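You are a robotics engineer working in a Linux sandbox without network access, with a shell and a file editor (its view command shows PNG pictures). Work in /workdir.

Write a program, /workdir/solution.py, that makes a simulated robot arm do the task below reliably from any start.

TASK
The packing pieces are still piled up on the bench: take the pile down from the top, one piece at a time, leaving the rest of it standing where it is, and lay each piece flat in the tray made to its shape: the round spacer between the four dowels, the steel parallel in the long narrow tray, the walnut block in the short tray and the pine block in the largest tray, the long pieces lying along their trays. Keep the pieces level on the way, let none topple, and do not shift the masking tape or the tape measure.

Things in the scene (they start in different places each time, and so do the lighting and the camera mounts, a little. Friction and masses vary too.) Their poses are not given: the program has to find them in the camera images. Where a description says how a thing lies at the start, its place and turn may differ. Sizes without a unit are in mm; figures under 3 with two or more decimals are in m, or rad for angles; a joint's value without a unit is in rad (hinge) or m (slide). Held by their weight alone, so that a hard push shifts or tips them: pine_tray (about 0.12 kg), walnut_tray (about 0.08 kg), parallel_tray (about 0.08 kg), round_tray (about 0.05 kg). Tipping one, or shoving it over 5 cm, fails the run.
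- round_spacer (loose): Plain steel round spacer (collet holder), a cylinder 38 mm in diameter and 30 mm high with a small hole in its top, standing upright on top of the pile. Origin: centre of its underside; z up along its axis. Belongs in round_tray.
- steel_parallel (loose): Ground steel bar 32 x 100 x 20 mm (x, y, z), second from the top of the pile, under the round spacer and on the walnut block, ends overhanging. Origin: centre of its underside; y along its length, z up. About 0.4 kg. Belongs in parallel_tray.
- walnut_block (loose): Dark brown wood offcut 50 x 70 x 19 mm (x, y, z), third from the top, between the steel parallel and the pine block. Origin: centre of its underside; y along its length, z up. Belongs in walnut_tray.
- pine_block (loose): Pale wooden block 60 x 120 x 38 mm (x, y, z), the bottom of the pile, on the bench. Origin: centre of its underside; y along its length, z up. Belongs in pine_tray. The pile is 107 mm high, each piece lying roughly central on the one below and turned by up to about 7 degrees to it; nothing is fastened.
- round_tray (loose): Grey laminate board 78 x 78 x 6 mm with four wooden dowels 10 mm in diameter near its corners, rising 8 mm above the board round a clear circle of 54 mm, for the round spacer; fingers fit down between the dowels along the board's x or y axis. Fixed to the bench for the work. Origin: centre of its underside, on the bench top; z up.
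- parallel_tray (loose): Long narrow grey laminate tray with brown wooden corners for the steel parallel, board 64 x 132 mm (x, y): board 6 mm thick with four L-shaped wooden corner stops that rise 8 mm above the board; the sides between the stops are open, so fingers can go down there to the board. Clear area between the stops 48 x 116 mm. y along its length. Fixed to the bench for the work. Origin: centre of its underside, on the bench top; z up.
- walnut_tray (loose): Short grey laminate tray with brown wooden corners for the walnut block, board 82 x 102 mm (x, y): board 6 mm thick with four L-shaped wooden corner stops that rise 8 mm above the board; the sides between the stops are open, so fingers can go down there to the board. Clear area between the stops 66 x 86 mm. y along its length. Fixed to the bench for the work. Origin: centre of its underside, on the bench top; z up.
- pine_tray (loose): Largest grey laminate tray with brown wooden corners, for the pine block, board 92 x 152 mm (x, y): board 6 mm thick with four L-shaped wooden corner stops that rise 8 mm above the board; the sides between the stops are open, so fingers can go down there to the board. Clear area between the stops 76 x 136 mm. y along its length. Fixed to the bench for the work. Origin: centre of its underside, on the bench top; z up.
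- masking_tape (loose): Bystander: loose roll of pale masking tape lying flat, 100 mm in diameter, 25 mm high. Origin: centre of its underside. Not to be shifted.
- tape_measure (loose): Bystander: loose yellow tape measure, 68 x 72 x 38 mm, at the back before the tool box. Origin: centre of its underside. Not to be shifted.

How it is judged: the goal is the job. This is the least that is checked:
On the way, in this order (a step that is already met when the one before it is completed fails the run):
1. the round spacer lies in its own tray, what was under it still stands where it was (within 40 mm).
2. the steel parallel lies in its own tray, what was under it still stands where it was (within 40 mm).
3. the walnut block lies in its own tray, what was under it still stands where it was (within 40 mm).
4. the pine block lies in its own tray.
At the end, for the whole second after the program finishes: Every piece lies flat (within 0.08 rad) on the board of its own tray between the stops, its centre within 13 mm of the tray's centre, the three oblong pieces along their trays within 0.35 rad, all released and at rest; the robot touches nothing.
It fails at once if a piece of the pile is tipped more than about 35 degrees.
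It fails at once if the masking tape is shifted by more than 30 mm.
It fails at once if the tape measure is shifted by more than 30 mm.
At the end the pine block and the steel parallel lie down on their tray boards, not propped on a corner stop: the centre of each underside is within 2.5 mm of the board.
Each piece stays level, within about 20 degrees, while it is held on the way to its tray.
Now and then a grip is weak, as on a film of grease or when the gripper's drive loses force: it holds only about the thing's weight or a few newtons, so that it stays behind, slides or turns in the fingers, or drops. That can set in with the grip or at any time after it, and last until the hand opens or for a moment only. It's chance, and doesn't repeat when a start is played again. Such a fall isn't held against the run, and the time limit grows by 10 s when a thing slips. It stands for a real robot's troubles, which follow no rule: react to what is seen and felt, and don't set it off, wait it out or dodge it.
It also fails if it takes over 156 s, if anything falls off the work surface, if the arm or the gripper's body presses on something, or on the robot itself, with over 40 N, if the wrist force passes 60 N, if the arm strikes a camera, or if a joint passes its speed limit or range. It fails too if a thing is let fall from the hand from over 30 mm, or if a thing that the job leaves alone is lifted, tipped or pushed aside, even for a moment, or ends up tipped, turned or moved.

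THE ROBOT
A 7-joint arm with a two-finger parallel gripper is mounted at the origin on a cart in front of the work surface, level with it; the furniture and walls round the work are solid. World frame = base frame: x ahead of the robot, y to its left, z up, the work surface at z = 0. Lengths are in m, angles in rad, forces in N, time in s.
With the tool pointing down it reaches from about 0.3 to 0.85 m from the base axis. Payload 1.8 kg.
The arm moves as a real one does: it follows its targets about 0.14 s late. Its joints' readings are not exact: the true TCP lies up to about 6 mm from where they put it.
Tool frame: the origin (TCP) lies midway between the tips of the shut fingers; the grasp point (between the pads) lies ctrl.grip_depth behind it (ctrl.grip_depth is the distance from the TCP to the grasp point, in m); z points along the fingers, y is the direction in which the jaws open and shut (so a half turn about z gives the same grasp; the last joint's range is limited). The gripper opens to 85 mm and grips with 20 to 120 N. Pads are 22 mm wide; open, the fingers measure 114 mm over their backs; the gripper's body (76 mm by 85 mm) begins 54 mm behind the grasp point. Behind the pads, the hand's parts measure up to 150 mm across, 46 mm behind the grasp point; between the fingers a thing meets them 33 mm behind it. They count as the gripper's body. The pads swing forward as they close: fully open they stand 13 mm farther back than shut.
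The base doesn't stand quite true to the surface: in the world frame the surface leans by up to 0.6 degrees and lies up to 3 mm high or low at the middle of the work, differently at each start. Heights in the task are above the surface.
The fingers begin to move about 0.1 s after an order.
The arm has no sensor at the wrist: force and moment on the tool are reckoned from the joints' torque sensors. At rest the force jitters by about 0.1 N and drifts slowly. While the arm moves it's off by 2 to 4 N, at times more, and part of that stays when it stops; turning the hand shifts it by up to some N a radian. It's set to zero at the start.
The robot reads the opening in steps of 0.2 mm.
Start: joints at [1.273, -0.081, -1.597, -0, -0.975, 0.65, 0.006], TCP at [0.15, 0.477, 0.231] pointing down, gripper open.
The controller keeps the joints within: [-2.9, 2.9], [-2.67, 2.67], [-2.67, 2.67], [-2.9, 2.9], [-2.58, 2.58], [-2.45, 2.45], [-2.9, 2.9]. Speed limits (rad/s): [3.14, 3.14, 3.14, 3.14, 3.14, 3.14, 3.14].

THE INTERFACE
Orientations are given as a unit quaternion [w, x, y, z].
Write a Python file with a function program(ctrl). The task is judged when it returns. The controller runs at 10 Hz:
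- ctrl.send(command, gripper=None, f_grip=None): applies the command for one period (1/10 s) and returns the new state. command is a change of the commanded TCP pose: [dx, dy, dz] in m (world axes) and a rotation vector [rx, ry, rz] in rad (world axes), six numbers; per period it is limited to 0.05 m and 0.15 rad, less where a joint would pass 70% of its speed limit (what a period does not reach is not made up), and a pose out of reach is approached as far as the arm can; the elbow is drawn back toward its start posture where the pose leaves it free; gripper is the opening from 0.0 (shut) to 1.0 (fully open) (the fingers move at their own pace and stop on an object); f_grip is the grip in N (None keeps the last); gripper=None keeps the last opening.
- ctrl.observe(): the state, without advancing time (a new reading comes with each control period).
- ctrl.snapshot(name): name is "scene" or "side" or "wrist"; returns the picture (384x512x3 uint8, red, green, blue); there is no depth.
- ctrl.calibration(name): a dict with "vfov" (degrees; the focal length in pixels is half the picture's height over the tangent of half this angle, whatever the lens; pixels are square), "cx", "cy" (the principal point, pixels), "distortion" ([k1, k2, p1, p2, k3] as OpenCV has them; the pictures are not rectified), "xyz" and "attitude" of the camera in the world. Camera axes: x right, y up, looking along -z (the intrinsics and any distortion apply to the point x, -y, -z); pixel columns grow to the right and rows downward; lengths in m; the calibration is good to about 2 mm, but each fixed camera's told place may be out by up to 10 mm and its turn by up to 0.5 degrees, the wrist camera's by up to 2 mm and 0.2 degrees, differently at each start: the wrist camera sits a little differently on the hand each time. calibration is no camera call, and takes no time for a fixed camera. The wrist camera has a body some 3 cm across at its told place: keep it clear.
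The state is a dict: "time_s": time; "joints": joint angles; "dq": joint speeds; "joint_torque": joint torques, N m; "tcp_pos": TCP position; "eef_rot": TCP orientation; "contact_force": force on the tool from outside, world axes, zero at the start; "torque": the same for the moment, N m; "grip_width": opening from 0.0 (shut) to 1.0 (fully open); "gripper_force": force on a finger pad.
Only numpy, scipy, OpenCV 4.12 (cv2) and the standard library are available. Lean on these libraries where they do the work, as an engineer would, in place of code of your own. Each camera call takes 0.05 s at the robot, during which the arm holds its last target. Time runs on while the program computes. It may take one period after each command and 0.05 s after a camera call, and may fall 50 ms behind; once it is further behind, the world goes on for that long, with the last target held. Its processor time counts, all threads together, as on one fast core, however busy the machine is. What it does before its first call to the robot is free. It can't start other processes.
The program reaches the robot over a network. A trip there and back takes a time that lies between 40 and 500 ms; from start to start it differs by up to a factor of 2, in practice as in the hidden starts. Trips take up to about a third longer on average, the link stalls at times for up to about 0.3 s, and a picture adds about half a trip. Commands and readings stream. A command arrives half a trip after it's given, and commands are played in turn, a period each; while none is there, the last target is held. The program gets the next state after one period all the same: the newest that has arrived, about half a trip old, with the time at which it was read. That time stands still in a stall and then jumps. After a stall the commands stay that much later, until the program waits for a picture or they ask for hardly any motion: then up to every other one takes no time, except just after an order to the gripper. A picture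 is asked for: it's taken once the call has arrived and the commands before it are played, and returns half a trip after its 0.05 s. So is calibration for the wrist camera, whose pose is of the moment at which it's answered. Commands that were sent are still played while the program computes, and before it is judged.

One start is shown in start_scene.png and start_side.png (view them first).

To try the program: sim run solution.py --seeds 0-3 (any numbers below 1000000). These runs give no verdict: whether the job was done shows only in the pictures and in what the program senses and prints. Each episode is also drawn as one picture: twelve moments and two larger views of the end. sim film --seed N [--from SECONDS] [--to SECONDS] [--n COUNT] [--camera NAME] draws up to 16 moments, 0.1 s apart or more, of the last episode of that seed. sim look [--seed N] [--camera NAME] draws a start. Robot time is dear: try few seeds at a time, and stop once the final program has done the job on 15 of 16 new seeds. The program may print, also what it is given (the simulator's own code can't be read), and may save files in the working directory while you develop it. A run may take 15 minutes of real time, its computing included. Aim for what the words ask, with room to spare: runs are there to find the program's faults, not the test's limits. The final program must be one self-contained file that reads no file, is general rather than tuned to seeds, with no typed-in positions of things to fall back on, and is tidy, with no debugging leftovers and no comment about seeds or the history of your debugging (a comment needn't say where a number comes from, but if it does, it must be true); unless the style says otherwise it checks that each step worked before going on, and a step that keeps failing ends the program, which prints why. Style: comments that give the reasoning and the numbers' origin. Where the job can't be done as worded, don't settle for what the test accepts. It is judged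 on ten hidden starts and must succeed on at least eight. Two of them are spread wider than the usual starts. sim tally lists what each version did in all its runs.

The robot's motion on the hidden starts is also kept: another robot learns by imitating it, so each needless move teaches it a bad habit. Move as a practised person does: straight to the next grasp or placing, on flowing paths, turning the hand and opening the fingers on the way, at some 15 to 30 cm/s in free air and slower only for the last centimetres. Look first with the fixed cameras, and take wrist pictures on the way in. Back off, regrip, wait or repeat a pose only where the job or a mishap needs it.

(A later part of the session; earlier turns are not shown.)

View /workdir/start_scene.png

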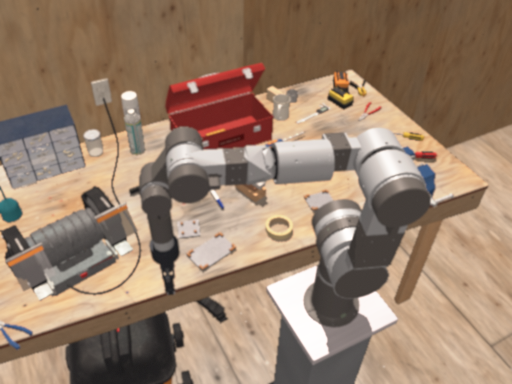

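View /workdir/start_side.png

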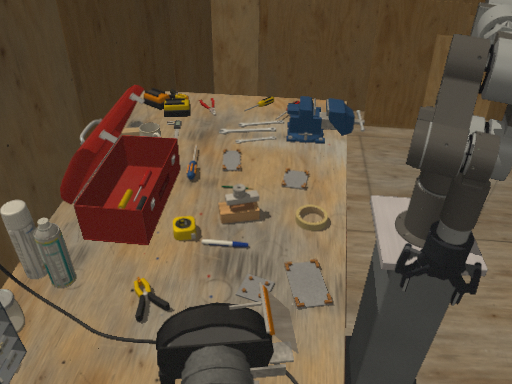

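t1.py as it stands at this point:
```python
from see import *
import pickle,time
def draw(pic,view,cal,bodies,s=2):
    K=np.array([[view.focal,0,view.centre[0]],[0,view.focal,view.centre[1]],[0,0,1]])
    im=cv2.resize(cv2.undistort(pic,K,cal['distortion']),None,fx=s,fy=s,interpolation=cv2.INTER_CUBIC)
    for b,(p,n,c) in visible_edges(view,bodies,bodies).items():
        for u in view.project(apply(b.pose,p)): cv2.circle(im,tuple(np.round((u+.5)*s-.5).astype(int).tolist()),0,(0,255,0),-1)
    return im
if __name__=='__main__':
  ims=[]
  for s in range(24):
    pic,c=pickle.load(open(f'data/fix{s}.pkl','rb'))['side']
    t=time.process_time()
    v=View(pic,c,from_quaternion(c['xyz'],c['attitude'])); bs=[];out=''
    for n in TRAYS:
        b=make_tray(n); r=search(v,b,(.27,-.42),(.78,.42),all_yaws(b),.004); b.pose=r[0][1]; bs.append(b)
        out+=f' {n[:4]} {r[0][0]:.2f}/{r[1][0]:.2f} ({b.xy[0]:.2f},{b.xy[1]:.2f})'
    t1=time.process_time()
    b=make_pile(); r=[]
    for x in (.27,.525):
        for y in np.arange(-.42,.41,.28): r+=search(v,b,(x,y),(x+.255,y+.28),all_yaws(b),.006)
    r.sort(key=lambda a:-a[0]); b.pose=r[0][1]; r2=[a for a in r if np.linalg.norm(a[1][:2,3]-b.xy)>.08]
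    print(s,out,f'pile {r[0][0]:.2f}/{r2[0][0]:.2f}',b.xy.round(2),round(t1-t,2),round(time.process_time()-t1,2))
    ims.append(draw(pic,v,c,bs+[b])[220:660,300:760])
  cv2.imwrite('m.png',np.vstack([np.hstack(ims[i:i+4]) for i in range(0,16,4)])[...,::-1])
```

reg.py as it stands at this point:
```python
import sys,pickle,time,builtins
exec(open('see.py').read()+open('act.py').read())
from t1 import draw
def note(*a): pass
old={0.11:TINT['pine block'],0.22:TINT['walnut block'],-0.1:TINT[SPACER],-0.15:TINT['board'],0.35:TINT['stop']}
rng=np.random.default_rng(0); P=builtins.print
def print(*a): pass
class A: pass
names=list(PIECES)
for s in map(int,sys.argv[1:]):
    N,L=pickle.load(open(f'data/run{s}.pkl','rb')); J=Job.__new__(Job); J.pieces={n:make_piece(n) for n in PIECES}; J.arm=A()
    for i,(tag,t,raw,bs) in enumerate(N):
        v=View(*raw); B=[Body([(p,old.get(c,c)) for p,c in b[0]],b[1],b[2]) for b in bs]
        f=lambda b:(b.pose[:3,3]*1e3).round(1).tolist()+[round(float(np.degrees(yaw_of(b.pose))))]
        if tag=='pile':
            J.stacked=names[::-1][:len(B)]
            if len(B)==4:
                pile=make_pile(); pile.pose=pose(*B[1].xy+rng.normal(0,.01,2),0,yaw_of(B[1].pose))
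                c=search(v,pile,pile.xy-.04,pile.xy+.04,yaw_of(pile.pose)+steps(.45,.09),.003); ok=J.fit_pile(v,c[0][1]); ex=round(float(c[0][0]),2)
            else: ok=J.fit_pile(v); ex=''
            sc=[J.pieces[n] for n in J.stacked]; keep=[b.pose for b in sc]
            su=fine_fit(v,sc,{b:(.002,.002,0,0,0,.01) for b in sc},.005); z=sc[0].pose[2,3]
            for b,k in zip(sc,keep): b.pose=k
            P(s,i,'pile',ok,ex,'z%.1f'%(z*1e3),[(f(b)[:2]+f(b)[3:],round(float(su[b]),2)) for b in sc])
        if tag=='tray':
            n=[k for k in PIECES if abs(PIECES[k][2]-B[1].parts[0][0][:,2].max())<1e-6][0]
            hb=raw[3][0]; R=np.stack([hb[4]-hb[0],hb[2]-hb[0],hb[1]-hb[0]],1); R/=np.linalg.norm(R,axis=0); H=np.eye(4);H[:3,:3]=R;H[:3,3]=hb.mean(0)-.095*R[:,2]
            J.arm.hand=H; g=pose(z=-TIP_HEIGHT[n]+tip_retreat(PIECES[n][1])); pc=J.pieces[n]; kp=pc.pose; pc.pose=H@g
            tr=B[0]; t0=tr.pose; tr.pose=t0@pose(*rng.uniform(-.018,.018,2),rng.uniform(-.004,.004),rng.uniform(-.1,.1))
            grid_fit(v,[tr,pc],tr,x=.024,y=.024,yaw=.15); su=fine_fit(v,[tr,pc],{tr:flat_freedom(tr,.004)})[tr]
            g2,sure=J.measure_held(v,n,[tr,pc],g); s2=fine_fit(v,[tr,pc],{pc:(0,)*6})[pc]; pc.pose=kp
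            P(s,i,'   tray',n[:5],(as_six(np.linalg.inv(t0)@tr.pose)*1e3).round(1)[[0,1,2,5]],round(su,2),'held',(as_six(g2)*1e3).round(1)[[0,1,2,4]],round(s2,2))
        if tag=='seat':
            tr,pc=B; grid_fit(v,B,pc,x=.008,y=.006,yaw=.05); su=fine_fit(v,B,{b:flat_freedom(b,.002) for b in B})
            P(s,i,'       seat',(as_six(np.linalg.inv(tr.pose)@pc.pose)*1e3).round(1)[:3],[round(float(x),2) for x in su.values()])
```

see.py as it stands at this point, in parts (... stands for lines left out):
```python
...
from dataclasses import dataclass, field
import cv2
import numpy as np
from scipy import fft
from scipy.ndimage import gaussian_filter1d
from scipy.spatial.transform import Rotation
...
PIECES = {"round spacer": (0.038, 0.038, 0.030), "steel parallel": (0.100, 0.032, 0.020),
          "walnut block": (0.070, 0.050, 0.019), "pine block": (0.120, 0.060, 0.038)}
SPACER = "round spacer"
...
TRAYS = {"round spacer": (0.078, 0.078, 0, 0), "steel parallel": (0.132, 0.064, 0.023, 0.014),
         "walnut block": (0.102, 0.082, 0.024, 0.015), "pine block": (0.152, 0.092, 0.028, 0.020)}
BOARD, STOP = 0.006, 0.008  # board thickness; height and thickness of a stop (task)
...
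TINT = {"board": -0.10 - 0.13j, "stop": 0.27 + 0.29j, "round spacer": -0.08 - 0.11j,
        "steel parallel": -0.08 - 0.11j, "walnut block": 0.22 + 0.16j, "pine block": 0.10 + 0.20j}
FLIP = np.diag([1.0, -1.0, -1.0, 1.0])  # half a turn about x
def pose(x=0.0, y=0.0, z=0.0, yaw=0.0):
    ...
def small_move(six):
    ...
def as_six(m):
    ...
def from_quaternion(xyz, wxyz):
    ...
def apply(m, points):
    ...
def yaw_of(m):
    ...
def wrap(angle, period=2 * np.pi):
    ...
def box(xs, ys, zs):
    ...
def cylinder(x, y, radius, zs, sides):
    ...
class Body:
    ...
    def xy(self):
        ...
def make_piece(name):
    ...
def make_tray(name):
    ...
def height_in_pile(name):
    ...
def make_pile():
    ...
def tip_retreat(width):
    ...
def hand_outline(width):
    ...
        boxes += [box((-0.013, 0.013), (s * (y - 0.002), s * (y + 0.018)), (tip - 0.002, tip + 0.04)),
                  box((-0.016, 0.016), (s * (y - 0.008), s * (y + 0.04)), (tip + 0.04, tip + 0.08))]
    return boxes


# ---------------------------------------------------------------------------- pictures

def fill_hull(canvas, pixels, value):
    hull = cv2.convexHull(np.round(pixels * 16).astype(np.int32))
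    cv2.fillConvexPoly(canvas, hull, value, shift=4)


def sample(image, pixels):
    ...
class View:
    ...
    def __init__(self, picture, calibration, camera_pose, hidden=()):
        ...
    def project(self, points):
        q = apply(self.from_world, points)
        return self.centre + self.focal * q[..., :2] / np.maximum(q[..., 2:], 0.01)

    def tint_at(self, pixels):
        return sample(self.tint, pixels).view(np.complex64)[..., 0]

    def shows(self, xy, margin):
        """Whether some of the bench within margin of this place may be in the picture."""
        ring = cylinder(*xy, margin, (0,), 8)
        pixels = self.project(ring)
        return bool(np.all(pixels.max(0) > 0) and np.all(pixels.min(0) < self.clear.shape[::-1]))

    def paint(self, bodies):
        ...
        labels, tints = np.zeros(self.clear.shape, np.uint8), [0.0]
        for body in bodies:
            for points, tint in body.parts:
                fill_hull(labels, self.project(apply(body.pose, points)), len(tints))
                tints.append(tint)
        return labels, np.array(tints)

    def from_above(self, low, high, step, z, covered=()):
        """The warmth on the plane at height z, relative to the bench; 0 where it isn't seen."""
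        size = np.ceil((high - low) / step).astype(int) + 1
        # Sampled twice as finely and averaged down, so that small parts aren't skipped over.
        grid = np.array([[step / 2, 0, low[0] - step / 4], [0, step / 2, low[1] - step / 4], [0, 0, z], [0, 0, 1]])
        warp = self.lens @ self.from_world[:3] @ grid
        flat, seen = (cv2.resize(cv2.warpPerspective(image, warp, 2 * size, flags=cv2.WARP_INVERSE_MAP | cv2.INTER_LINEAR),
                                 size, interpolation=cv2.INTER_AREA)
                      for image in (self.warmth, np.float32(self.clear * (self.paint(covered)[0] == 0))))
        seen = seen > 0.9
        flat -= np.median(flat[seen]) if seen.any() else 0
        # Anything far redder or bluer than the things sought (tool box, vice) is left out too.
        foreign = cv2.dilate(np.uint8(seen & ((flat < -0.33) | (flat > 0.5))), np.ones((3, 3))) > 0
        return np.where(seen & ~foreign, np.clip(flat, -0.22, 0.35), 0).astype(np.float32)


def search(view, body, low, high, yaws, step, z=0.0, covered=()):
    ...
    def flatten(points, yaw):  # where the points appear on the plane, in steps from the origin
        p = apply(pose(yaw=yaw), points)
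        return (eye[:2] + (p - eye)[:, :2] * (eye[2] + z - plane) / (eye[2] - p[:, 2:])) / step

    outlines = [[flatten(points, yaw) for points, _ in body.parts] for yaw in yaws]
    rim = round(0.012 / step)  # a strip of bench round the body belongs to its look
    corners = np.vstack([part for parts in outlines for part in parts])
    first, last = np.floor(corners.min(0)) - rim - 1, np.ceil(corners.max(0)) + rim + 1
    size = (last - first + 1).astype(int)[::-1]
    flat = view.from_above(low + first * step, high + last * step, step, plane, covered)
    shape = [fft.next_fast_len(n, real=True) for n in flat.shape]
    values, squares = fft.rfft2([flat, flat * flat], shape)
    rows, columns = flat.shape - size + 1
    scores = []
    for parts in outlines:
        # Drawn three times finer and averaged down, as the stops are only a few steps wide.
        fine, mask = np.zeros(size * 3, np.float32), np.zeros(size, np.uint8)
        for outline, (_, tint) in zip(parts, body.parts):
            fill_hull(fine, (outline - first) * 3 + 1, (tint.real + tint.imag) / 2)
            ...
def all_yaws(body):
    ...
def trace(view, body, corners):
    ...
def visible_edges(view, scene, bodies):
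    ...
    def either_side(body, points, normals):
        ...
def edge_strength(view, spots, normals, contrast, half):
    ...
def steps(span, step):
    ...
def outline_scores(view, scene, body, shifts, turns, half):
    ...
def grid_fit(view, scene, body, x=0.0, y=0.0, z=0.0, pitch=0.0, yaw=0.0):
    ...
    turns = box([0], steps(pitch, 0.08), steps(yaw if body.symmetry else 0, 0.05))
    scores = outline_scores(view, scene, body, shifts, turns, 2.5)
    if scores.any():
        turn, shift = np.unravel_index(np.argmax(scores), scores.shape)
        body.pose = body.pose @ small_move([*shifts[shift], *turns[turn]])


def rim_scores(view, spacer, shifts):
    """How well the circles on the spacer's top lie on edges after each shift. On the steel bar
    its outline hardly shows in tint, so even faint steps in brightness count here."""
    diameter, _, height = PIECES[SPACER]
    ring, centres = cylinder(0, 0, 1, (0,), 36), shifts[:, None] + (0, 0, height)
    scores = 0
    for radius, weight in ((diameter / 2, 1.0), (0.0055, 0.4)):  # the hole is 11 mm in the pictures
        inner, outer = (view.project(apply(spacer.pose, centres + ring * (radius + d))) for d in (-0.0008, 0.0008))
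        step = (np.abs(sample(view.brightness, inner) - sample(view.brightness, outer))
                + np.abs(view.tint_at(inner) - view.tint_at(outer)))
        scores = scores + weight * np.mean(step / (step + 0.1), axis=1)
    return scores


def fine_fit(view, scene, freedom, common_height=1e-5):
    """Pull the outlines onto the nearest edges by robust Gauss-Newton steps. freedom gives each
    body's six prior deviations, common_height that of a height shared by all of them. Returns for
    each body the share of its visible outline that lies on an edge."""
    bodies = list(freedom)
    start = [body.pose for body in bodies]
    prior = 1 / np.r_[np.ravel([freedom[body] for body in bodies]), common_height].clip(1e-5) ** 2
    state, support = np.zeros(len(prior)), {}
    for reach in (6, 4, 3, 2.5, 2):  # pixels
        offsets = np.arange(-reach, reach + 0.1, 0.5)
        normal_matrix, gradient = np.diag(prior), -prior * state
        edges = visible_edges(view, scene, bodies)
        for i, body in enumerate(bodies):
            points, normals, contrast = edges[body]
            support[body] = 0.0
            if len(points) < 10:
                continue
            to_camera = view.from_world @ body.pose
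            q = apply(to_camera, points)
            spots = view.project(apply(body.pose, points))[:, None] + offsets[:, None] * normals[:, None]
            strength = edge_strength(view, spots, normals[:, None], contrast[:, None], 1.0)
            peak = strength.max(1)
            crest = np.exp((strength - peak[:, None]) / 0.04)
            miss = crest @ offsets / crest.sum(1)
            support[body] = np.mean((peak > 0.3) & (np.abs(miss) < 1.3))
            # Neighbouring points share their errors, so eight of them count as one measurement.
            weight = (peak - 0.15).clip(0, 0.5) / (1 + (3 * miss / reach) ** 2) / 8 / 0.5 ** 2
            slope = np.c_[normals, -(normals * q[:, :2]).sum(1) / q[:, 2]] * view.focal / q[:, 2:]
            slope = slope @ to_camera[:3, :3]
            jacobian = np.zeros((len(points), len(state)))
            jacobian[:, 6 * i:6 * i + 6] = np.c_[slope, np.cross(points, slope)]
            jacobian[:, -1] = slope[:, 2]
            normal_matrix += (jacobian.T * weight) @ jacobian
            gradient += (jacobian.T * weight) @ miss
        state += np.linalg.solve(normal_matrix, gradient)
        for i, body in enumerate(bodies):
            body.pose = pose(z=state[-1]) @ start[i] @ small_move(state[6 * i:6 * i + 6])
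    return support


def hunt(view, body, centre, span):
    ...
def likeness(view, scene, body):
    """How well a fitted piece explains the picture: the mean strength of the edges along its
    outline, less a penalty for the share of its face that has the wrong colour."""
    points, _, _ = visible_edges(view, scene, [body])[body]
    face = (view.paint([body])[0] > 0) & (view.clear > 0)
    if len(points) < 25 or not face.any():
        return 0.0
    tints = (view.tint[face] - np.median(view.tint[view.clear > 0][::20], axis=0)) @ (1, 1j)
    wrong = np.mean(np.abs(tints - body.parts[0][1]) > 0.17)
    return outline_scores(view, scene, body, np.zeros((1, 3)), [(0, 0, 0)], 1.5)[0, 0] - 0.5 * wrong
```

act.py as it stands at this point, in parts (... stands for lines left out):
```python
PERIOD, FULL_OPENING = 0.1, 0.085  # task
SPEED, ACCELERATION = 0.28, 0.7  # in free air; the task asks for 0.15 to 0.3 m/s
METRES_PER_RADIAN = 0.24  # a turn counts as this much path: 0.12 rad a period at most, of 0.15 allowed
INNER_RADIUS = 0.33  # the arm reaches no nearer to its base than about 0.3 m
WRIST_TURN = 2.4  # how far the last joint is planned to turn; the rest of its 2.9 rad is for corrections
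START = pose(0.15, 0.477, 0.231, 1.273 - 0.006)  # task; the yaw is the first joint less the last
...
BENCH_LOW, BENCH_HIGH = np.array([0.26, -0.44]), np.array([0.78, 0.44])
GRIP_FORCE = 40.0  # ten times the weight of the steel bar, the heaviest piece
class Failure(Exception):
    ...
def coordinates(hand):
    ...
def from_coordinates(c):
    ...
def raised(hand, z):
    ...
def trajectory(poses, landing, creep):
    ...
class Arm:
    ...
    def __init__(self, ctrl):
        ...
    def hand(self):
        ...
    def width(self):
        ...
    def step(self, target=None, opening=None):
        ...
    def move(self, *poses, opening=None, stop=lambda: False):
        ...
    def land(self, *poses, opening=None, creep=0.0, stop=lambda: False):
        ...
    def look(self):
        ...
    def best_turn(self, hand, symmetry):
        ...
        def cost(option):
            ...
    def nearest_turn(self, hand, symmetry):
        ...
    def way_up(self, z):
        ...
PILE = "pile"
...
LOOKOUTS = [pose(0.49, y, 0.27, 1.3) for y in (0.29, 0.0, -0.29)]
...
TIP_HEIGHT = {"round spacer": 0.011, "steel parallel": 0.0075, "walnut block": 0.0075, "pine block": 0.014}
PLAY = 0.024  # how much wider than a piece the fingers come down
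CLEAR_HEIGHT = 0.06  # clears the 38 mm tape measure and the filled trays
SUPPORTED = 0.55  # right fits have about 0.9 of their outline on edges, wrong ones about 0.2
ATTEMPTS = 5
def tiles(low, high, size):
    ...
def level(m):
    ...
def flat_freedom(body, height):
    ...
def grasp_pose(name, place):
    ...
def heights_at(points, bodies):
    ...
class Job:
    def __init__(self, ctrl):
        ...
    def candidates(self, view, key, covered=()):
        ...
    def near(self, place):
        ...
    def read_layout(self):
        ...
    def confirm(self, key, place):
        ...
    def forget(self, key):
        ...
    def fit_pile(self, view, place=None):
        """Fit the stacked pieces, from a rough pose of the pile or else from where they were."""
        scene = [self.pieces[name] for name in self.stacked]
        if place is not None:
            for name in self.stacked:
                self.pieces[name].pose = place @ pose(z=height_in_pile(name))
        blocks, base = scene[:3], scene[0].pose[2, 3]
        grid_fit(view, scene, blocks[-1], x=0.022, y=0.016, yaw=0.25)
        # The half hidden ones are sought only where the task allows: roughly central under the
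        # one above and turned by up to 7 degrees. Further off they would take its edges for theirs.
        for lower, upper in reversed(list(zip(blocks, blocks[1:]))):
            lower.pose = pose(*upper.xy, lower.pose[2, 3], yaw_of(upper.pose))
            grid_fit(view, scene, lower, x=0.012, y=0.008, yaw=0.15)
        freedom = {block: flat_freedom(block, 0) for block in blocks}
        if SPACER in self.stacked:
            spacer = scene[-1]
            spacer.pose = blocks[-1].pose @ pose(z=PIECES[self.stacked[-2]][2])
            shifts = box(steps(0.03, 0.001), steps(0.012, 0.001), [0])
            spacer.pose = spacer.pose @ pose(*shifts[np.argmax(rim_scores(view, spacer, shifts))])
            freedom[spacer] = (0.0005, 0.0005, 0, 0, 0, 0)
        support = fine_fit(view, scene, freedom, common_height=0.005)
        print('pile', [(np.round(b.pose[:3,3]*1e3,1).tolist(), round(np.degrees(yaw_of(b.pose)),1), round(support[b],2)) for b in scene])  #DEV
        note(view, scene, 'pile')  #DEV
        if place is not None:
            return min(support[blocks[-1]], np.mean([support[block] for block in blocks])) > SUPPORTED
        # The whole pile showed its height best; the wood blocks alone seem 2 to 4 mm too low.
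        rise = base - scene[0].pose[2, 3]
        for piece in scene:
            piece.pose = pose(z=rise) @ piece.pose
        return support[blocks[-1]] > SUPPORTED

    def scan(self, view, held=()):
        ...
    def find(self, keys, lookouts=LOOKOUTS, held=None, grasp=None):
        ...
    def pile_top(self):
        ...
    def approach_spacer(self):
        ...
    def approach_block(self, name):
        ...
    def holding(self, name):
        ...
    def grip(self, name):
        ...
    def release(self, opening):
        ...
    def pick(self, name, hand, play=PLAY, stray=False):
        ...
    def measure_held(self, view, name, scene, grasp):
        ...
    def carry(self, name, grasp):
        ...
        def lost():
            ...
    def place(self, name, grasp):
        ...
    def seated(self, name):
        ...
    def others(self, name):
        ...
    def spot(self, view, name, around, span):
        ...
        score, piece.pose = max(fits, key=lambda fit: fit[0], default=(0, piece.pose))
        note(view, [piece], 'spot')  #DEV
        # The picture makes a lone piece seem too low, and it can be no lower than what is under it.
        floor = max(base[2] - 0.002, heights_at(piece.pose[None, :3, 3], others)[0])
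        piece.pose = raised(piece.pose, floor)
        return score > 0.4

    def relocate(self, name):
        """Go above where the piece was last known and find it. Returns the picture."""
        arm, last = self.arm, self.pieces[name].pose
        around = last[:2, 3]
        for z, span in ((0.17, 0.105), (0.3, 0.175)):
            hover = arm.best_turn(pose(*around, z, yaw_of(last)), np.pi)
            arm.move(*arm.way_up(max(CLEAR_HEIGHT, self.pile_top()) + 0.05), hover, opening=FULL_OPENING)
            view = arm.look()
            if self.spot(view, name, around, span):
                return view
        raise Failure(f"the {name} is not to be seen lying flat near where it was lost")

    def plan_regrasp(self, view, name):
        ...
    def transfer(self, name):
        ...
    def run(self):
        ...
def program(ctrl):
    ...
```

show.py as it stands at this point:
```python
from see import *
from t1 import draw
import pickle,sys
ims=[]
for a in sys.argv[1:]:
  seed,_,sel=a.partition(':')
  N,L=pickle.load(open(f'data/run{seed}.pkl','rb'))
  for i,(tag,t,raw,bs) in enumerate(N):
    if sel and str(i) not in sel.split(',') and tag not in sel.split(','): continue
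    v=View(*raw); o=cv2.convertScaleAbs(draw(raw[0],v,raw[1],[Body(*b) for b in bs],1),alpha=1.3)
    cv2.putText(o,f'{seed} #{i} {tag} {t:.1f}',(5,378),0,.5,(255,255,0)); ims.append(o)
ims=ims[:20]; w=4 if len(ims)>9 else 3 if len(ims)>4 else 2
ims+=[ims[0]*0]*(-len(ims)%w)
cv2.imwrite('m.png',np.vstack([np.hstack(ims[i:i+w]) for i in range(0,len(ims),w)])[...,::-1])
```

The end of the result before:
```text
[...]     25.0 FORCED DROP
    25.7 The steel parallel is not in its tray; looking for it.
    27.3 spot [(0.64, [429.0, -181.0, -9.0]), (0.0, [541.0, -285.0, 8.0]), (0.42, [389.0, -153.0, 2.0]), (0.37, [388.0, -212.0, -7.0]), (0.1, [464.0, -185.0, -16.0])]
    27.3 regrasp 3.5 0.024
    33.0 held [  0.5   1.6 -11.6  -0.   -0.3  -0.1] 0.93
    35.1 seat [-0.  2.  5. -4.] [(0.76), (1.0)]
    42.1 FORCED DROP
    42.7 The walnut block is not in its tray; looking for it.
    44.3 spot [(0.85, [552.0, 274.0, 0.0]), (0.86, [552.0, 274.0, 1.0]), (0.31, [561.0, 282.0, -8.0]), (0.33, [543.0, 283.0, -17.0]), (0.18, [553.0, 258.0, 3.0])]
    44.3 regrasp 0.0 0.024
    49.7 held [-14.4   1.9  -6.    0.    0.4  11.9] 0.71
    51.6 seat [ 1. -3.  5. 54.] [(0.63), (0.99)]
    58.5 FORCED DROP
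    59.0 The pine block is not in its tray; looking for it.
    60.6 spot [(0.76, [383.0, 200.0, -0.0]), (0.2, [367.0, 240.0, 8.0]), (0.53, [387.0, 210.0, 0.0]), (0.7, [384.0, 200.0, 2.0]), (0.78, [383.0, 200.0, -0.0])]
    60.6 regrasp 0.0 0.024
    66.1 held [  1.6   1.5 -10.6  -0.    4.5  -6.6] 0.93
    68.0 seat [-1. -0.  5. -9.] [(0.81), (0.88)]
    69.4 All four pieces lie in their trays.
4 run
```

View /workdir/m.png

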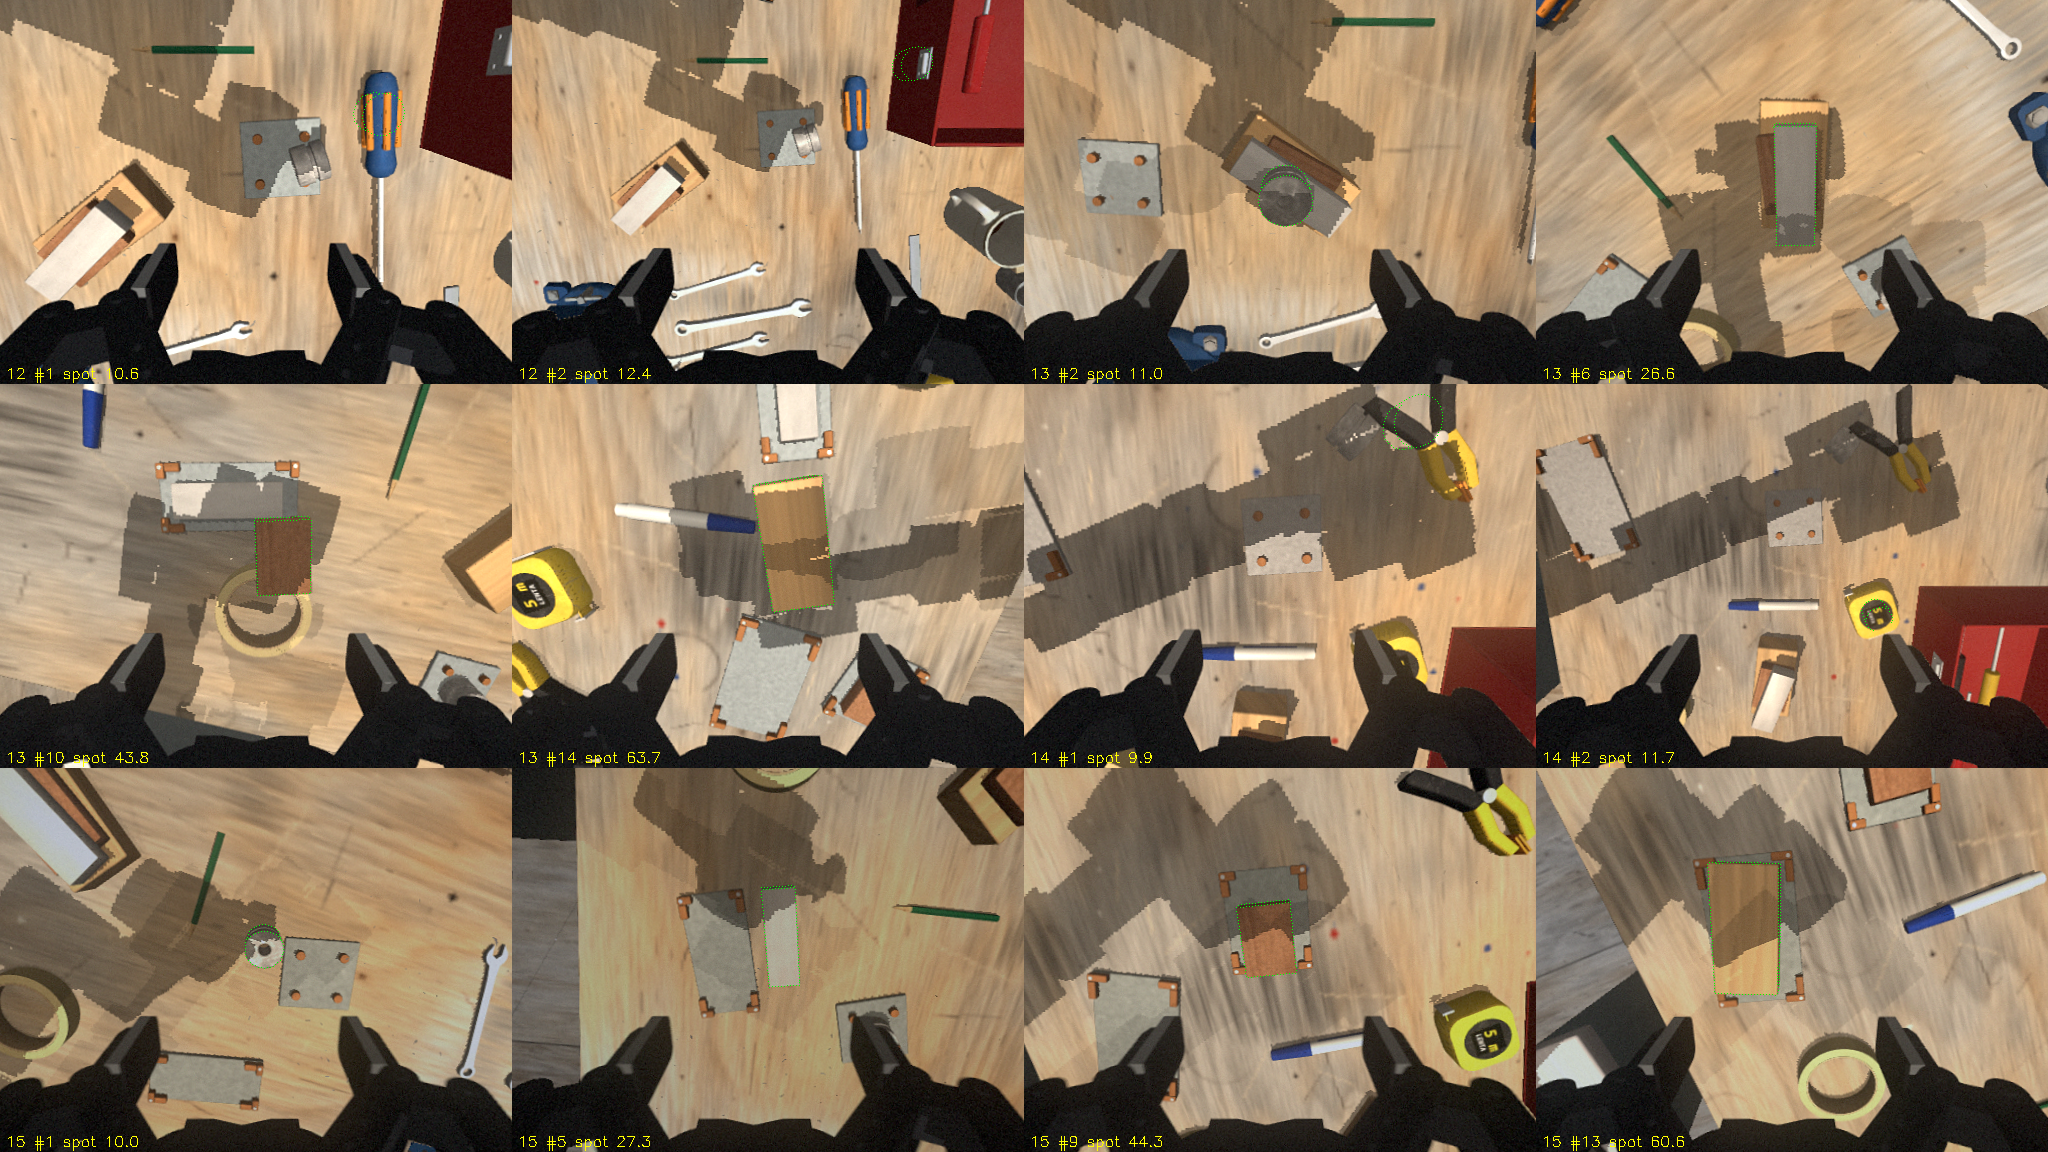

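```bash
cd /workdir; cat > reg2.py <<'E'
import sys,pickle,time,builtins
exec(open('see.py').read()+open('act.py').read())
def note(*a): pass
P=builtins.print; last=[]
def print(*a): last.append(a)
names=list(PIECES)
for s in map(int,sys.argv[1:]):
    N,L=pickle.load(open(f'data/run{s}.pkl','rb')); J=Job.__new__(Job); J.pieces={n:make_piece(n) for n in PIECES}; J.things={PILE:make_pile()}; J.found=set()
    for p in J.pieces.values(): p.pose=pose(2,2)
    out=f'{s}:'
    for i,(tag,t,raw,bs) in enumerate(N):
        if tag!='pile' or (s,i)==(5,1): continue
        v=View(*raw); k=len(bs); J.stacked=names[::-1][:k]
        if k==4: J.fit_pile(v,pose(*bs[1][1][:2,3],0,yaw_of(bs[1][1]))); J.things[PILE].pose=J.pieces[names[3]].pose
        else: J.fit_pile(v)
        true={n:p.pose for n,p in J.pieces.items()}
        top=J.stacked[-1]
        if k>=3:
            sp=make_piece(SPACER); sp.pose=true[names[1]]@pose(z=.02); rs=rim_scores(v,sp,box(steps(.04,.001),steps(.012,.001),[0])).max(); out+=f' rim{k} {rs:.2f}'
        if k<4:
            n=names[3-k]; J.spot(v,n,true[top][:2,3],.105); out+=' absent %.2f'%max(a[0] for a in last[-1][1]); J.pieces[n].pose=pose(2,2)
        J.stacked=J.stacked[:-1]; J.spot(v,top,true[top][:2,3]+.01,.105)
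        out+=' | %s %.2f err %.0f'%(top[:3],max(a[0] for a in last[-1][1]),1e3*np.linalg.norm(J.pieces[top].pose[:3,3]-true[top][:3,3])); J.pieces[top].pose=true[top] if k==4 and i+1<len(N) and N[i+1][0]=='pile' else pose(2,2)
    P(out)
E
(python3 reg2.py 0 1 2 & python3 reg2.py 3 4 5 & python3 reg2.py 6 7 8 13 & python3 reg2.py 9 10 11 15; wait) | sort -n
```

```text
0: rim4 0.79 | rou 0.57 err 2 rim3 0.67 absent 0.33 | ste 0.97 err 0 absent 0.34 | wal 0.70 err 0 absent 0.58 | pin 0.63 err 2
1: rim4 0.77 | rou 0.42 err 47 rim4 0.99 | rou 0.70 err 1 rim3 0.61 absent 0.26 | ste 0.82 err 0 absent 0.36 | wal 0.66 err 12 absent 0.60 | pin 0.81 err 2
2: rim4 1.02 | rou 0.69 err 3 rim3 0.70 absent 0.36 | ste 0.95 err 0 absent -0.03 | wal 0.76 err 0 absent 0.48 | pin 0.73 err 2
3: rim4 0.74 | rou 0.42 err 117 rim3 0.64 absent 0.38 | ste 0.89 err 0 absent 0.48 | wal 0.72 err 36 absent 0.70 | pin 0.86 err 2
4: rim4 1.07 | rou 0.76 err 0 rim3 0.64 absent 0.34 | ste 0.91 err 0
5: rim4 1.01 | rou 0.48 err 14 rim4 1.13 | rou 0.79 err 2 rim3 0.59 absent 0.20 | ste 0.93 err 0 absent 0.10 | wal 0.79 err 0 absent 0.66 | pin 0.86 err 2
6: rim4 1.07 | rou 0.14 err 28 rim3 0.62 absent 0.30 | ste 0.93 err 0 absent 0.33 | wal 0.78 err 0 absent 0.33 | pin 0.64 err 1
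7: rim4 0.99 | rou 0.66 err 165 rim3 0.74 absent 0.31 | ste 0.93 err 0 absent 0.18 | wal 0.68 err 0 absent 0.69 | pin 0.85 err 1
8: rim4 1.03 | rou 0.24 err 130 rim3 0.72 absent 0.30 | ste 0.92 err 0 absent 0.28 | wal 0.78 err 0 absent 0.48 | pin 0.84 err 2
9: rim4 1.05 | rou 0.60 err 3 rim3 0.61 absent 0.24 | ste 0.90 err 0 absent 0.40 | wal 0.68 err 0 absent 0.39 | pin 0.69 err 2
10: rim4 0.96 | rou 0.65 err 2 rim3 0.63 absent 0.28 | ste 0.86 err 0 absent 0.13 | wal 0.71 err 0 absent 0.64 | pin 0.78 err 2
11: rim4 1.01 | rou 0.63 err 2 rim3 0.58 absent 0.22 | ste 0.97 err 0 absent 0.51 | wal 0.68 err 0 absent 0.58 | pin 0.73 err 2
13: rim4 0.98 | rou 0.59 err 1 rim3 0.61 absent 0.12 | ste 0.90 err 0 absent 0.23 | wal 0.67 err 0 absent 0.58 | pin 0.68 err 1
15: rim4 1.02 | rou 0.45 err 42 rim3 0.63 absent 0.29 | ste 0.86 err 0 absent 0.35 | wal 0.71 err 0 absent 0.59 | pin 0.76 err 2
```

```bash
cd /workdir; python3 - <<'E'
s=open('see.py').read()
def rep(a,b):
    global s
    assert s.count(a)==1,a
    s=s.replace(a,b)
a=s.index("def rim_scores"); b=s.index("def fine_fit")
s=s[:a]+'''def rim_fit(view, spacer, x, y, step=0.001):
    """Move the spacer, within these spans, to where the circles on its top lie best on edges and
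    all within them is grey. On the steel bar its outline hardly shows in tint, so even faint
    steps in brightness count here. Returns the score."""
    diameter, _, height = PIECES[SPACER]
    shifts, ring = box(steps(x, step), steps(y, step), [0]), cylinder(0, 0, 1, (height,), 36)

    def circle(radius):
        return view.project(apply(spacer.pose, shifts[:, None] + ring * (radius, radius, 1)))

    warm = sample(view.warmth, circle(diameter / 2 - 0.002)) - view.bench_tint().real / 2 - view.bench_tint().imag / 2
    scores = -1.5 * np.mean((warm > 0.03) | (warm < -0.3), axis=1)
    for radius, weight in ((diameter / 2, 1.0), (0.0055, 0.4)):  # the hole is 11 mm in the pictures
        inner, outer = circle(radius - 0.0008), circle(radius + 0.0008)
        edge = (np.abs(sample(view.brightness, inner) - sample(view.brightness, outer))
                + np.abs(view.tint_at(inner) - view.tint_at(outer)))
        scores += weight * np.mean(edge / (edge + 0.1), axis=1)
    spacer.pose = spacer.pose @ pose(*shifts[scores.argmax()])
    return scores.max()


'''+s[b:]
rep("""    warm = sample(view.warmth, circle(diameter / 2 - 0.002)) - view.bench_tint().real / 2 - view.bench_tint().imag / 2
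""","""    warm = warmth(view.tint_at(circle(diameter / 2 - 0.002)) - view.bench_tint())
""")
rep("(tint.real + tint.imag) / 2)","warmth(tint))")
rep("def fill_hull(","def warmth(tint):\n    return (tint.real + tint.imag) / 2\n\n\ndef fill_hull(")
rep("    def shows(self",'''    def bench_tint(self):
        """Most of a wrist picture is bench."""
        return complex(*np.median(self.tint[::6, ::6][self.clear[::6, ::6] > 0], axis=0))

    def shows(self''')
a=s.index("    tints = (view.tint[face]"); b=s.index("    return outline_scores(view, scene, body, np.zeros")
s=s[:a]+'''    tints = cv2.blur(view.tint, (5, 5))[face] @ (1, 1j) - view.bench_tint()
    nearest = np.min([np.abs(tints - TINT[name]) for name in PIECES], axis=0)
    own = np.abs(tints - body.parts[0][1])
    wrong = np.mean((own > 0.17) | (own > nearest))
'''+s[b:]
open('see.py','w').write(s)
s=open('act.py').read()
rep("""            shifts = box(steps(0.03, 0.001), steps(0.012, 0.001), [0])
            spacer.pose = spacer.pose @ pose(*shifts[np.argmax(rim_scores(view, spacer, shifts))])
""","""            rim_fit(view, spacer, x=0.03, y=0.012)
""")
a=s.index("    def spot("); b=s.index("    def relocate")
s=s[:a]+'''    def floor(self, name, place):
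        """The height of what is known to be under a place."""
        nearest = min(self.measured, key=lambda key: np.linalg.norm(self.things[key].xy - place[:2, 3]))
        return max(self.things[nearest].pose[2, 3], heights_at(place[None, :3, 3], self.others(name))[0])

    def spot(self, view, name, around, span):
        """Look for a stray piece lying about flat: near a place, or on what is left of the pile.
        In recorded pictures the piece scored above the thresholds and nothing else did."""
        piece, pile = self.pieces[name], self.things[PILE]
        areas = [(pose(*around, self.floor(name, pose(*around)) if not self.stacked else pile.pose[2, 3]), span)]
        if self.stacked and np.linalg.norm(around - pile.xy) < span + 0.05:
            top = self.pieces[self.stacked[-1]].pose
            areas.append((top @ pose(z=PIECES[self.stacked[-1]][2]), 0.04))
        fits = []
        for centre, reach in areas:
            if name == SPACER:
                piece.pose = centre
                rim_fit(view, piece, reach, reach, step=max(0.001, reach / 70))
                if reach == span:
                    piece.pose = raised(piece.pose, min(self.floor(name, piece.pose), centre[2, 3] + BOARD + STOP))
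                fits.append((rim_fit(view, piece, 0.006, 0.006) - 0.25, piece.pose))
                continue
            for piece.pose in [centre] + hunt(view, piece, centre[:3, 3], reach):
                scene = sorted(self.others(name) + [piece], key=lambda body: body.pose[2, 3] + 0.02 * (body is piece))
                grid_fit(view, scene, piece, x=0.012, y=0.008, z=0.006, yaw=0.15)
                fine_fit(view, scene, {piece: flat_freedom(piece, 0.008)})
                # A wrong shape can be made to fit by a wrong height, so that counts against it.
                floor = self.floor(name, piece.pose)
                odd = max(0.0, abs(piece.pose[2, 3] - floor) - 0.008)
                fits.append((likeness(view, scene, piece) - 8 * odd, raised(piece.pose, floor - 0.001)))
        print('spot', [(round(float(s),2), np.round(p[:3,3]*1e3).tolist()) for s, p in fits])  #DEV
        score, piece.pose = max(fits, key=lambda fit: fit[0])
        note(view, [piece], 'spot')  #DEV
        return score > 0.45

'''+s[b:]
rep("areas = [(pose(*around, self.floor(name, pose(*around)) if not self.stacked else pile.pose[2, 3]), span)]","areas = [(pose(*around, pile.pose[2, 3]), span)]")
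open('act.py','w').write(s)
E
sed -i 's/J.found=set()/J.found=set(); J.measured={PILE}/; s/rs=rim_scores(v,sp,box(steps(.04,.001),steps(.012,.001),\[0\])).max()/rs=rim_fit(v,sp,.04,.012)/' reg2.py
(python3 reg2.py 0 1 2 & python3 reg2.py 3 4 5 & python3 reg2.py 6 7 8 13 & python3 reg2.py 9 10 11 15; wait) | sort -n
```

```text
0: rim4 0.79 | rou 0.66 err 133 rim3 0.48 absent 0.65 | ste 0.97 err 0 absent 0.34 | wal 0.70 err 1 absent 0.07 | pin 0.64 err 1
1: rim4 0.77 | rou 0.52 err 1 rim4 0.99 | rou 0.74 err 1 rim3 0.56 absent 0.77 | ste 0.81 err 0 absent 0.35 | wal 0.61 err 1 absent 0.08 | pin 0.81 err 1
2: rim4 1.02 | rou 0.77 err 2 rim3 0.25 absent 0.70 | ste 0.95 err 1 absent -0.05 | wal 0.74 err 1 absent 0.06 | pin 0.73 err 1
3: rim4 0.74 | rou 0.64 err 135 rim3 0.40 absent 0.66 | ste 0.88 err 1 absent 0.47 | wal 0.67 err 1 absent 0.19 | pin 0.87 err 1
4: rim4 1.07 | rou 0.82 err 0 rim3 0.42 absent 0.62 | ste 0.91 err 1
5: rim4 1.01 | rou 0.76 err 0 rim4 1.13 | rou 0.88 err 1 rim3 0.46 absent 0.78 | ste 0.92 err 1 absent 0.11 | wal 0.79 err 1 absent 0.13 | pin 0.86 err 1
6: rim4 1.07 | rou 0.82 err 1 rim3 0.44 absent 0.82 | ste 0.94 err 0 absent 0.27 | wal 0.77 err 1 absent -0.11 | pin 0.64 err 1
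7: rim4 0.99 | rou 0.75 err 151 rim3 0.58 absent 0.80 | ste 0.93 err 1 absent 0.35 | wal 0.67 err 1 absent 0.17 | pin 0.85 err 1
8: rim4 1.03 | rou 0.78 err 1 rim3 0.57 absent 0.76 | ste 0.92 err 1 absent 0.28 | wal 0.77 err 1 absent 0.02 | pin 0.84 err 1
9: rim4 1.05 | rou 0.80 err 1 rim3 0.55 absent 0.68 | ste 0.90 err 1 absent 0.38 | wal 0.66 err 1 absent 0.09 | pin 0.69 err 1
10: rim4 0.96 | rou 0.71 err 0 rim3 0.32 absent 0.69 | ste 0.86 err 1 absent 0.13 | wal 0.71 err 1 absent 0.12 | pin 0.78 err 1
11: rim4 1.01 | rou 0.76 err 1 rim3 0.32 absent 0.69 | ste 0.97 err 1 absent 0.51 | wal 0.67 err 1 absent 0.07 | pin 0.73 err 1
13: rim4 0.98 | rou 0.73 err 0 rim3 0.42 absent 0.59 | ste 0.90 err 0 absent 0.19 | wal 0.64 err 1 absent 0.06 | pin 0.68 err 1
15: rim4 1.02 | rou 0.77 err 1 rim3 0.38 absent 0.51 | ste 0.86 err 1 absent 0.30 | wal 0.69 err 1 absent 0.11 | pin 0.76 err 1
```

```bash
cd /workdir; python3 - <<'E'
s=open('see.py').read()
def rep(a,b):
    global s
    assert s.count(a)==1,a
    s=s.replace(a,b)
rep("def rim_fit(view, spacer, x, y, step=0.001):","def rim_fit(view, spacer, x, y, step=0.001, covered=()):")
rep("""    warm = warmth(view.tint_at(circle(diameter / 2 - 0.002)) - view.bench_tint())
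    scores = -1.5 * np.mean((warm > 0.03) | (warm < -0.3), axis=1)
""","""    face = circle(diameter / 2 - 0.002)
    warm = warmth(view.tint_at(face) - view.bench_tint())
    scores = -1.5 * np.mean((warm > 0.03) | (warm < -0.3) | (sample(view.uncovered(covered), face) < 0.5), axis=1)
""")
rep("np.float32(self.clear * (self.paint(covered)[0] == 0))))","self.uncovered(covered)))")
rep("    def from_above(",'''    def uncovered(self, bodies):
        """1 where the picture shows neither the hand nor these bodies, else 0."""
        return np.float32(self.clear * (self.paint(bodies)[0] == 0))

    def from_above(''')
open('see.py','w').write(s)
s=open('act.py').read()
rep("""                rim_fit(view, piece, reach, reach, step=max(0.001, reach / 70))
""","""                taller = [self.pieces[key] for key in self.stacked if reach == span]
                rim_fit(view, piece, reach, reach, step=max(0.001, reach / 70), covered=taller)
""")
rep("rim_fit(view, piece, 0.006, 0.006) - 0.25","rim_fit(view, piece, 0.006, 0.006, covered=taller) - 0.25")
open('act.py','w').write(s)
s=open('reg2.py').read()
s=s.replace("def note(*a): pass","""from t1 import draw
def note(v,b,t):
    if t=='spot': cur[:]=[draw(raw[0],v,raw[1],b,1)]
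cur=[]""").replace("; J.pieces[n].pose=pose(2,2)","; J.pieces[n].pose=pose(2,2); sc=max(a[0] for a in last[-1][1])\n            if sc>.4: cv2.putText(cur[0],'%.2f'%sc,(5,378),0,.6,(255,255,0)); cv2.imwrite(f'fp_{s}_{i}.png',cur[0][...,::-1])")
open('reg2.py','w').write(s)
E
rm -f fp_*; (python3 reg2.py 0 1 2 & python3 reg2.py 3 4 5 & python3 reg2.py 6 7 8 13 & python3 reg2.py 9 10 11 15; wait) | sort -n | cut -c1-110; python3 -c "
import cv2,glob,numpy as np
ims=[cv2.imread(f) for f in sorted(glob.glob('fp_*'))][:12]; ims+=[ims[0]*0]*(-len(ims)%4)
cv2.imwrite('m.png',np.vstack([np.hstack(ims[i:i+4]) for i in range(0,len(ims),4)]))"
```

View /workdir/m.png

```text
0: rim4 0.79 | rou 0.54 err 0 rim3 0.48 absent 0.32 | ste 0.97 err 0 absent 0.34 | wal 0.70 err 1 absent 0.07 
1: rim4 0.77 | rou 0.52 err 1 rim4 0.99 | rou 0.74 err 1 rim3 0.56 absent 0.31 | ste 0.81 err 0 absent 0.35 | 
2: rim4 1.02 | rou 0.77 err 2 rim3 0.25 absent 0.35 | ste 0.95 err 1 absent -0.05 | wal 0.74 err 1 absent 0.06
3: rim4 0.74 | rou 0.49 err 3 rim3 0.40 absent 0.41 | ste 0.88 err 1 absent 0.47 | wal 0.67 err 1 absent 0.19 
4: rim4 1.07 | rou 0.82 err 0 rim3 0.42 absent 0.18 | ste 0.91 err 1
5: rim4 1.01 | rou 0.76 err 0 rim4 1.13 | rou 0.88 err 1 rim3 0.46 absent 0.31 | ste 0.92 err 1 absent 0.11 | 
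6: rim4 1.07 | rou 0.82 err 1 rim3 0.44 absent 0.48 | ste 0.94 err 0 absent 0.27 | wal 0.77 err 1 absent -0.11
7: rim4 0.99 | rou 0.74 err 1 rim3 0.58 absent 0.39 | ste 0.93 err 1 absent 0.35 | wal 0.67 err 1 absent 0.17 
8: rim4 1.03 | rou 0.78 err 1 rim3 0.57 absent 0.39 | ste 0.92 err 1 absent 0.28 | wal 0.77 err 1 absent 0.02 
9: rim4 1.05 | rou 0.80 err 1 rim3 0.55 absent 0.30 | ste 0.90 err 1 absent 0.38 | wal 0.66 err 1 absent 0.09 
10: rim4 0.96 | rou 0.71 err 0 rim3 0.32 absent 0.31 | ste 0.86 err 1 absent 0.13 | wal 0.71 err 1 absent 0.12
11: rim4 1.01 | rou 0.76 err 1 rim3 0.32 absent 0.20 | ste 0.97 err 1 absent 0.51 | wal 0.67 err 1 absent 0.07
13: rim4 0.98 | rou 0.73 err 0 rim3 0.42 absent 0.24 | ste 0.90 err 0 absent 0.19 | wal 0.64 err 1 absent 0.06
15: rim4 1.02 | rou 0.77 err 1 rim3 0.38 absent 0.26 | ste 0.86 err 1 absent 0.30 | wal 0.69 err 1 absent 0.11
```

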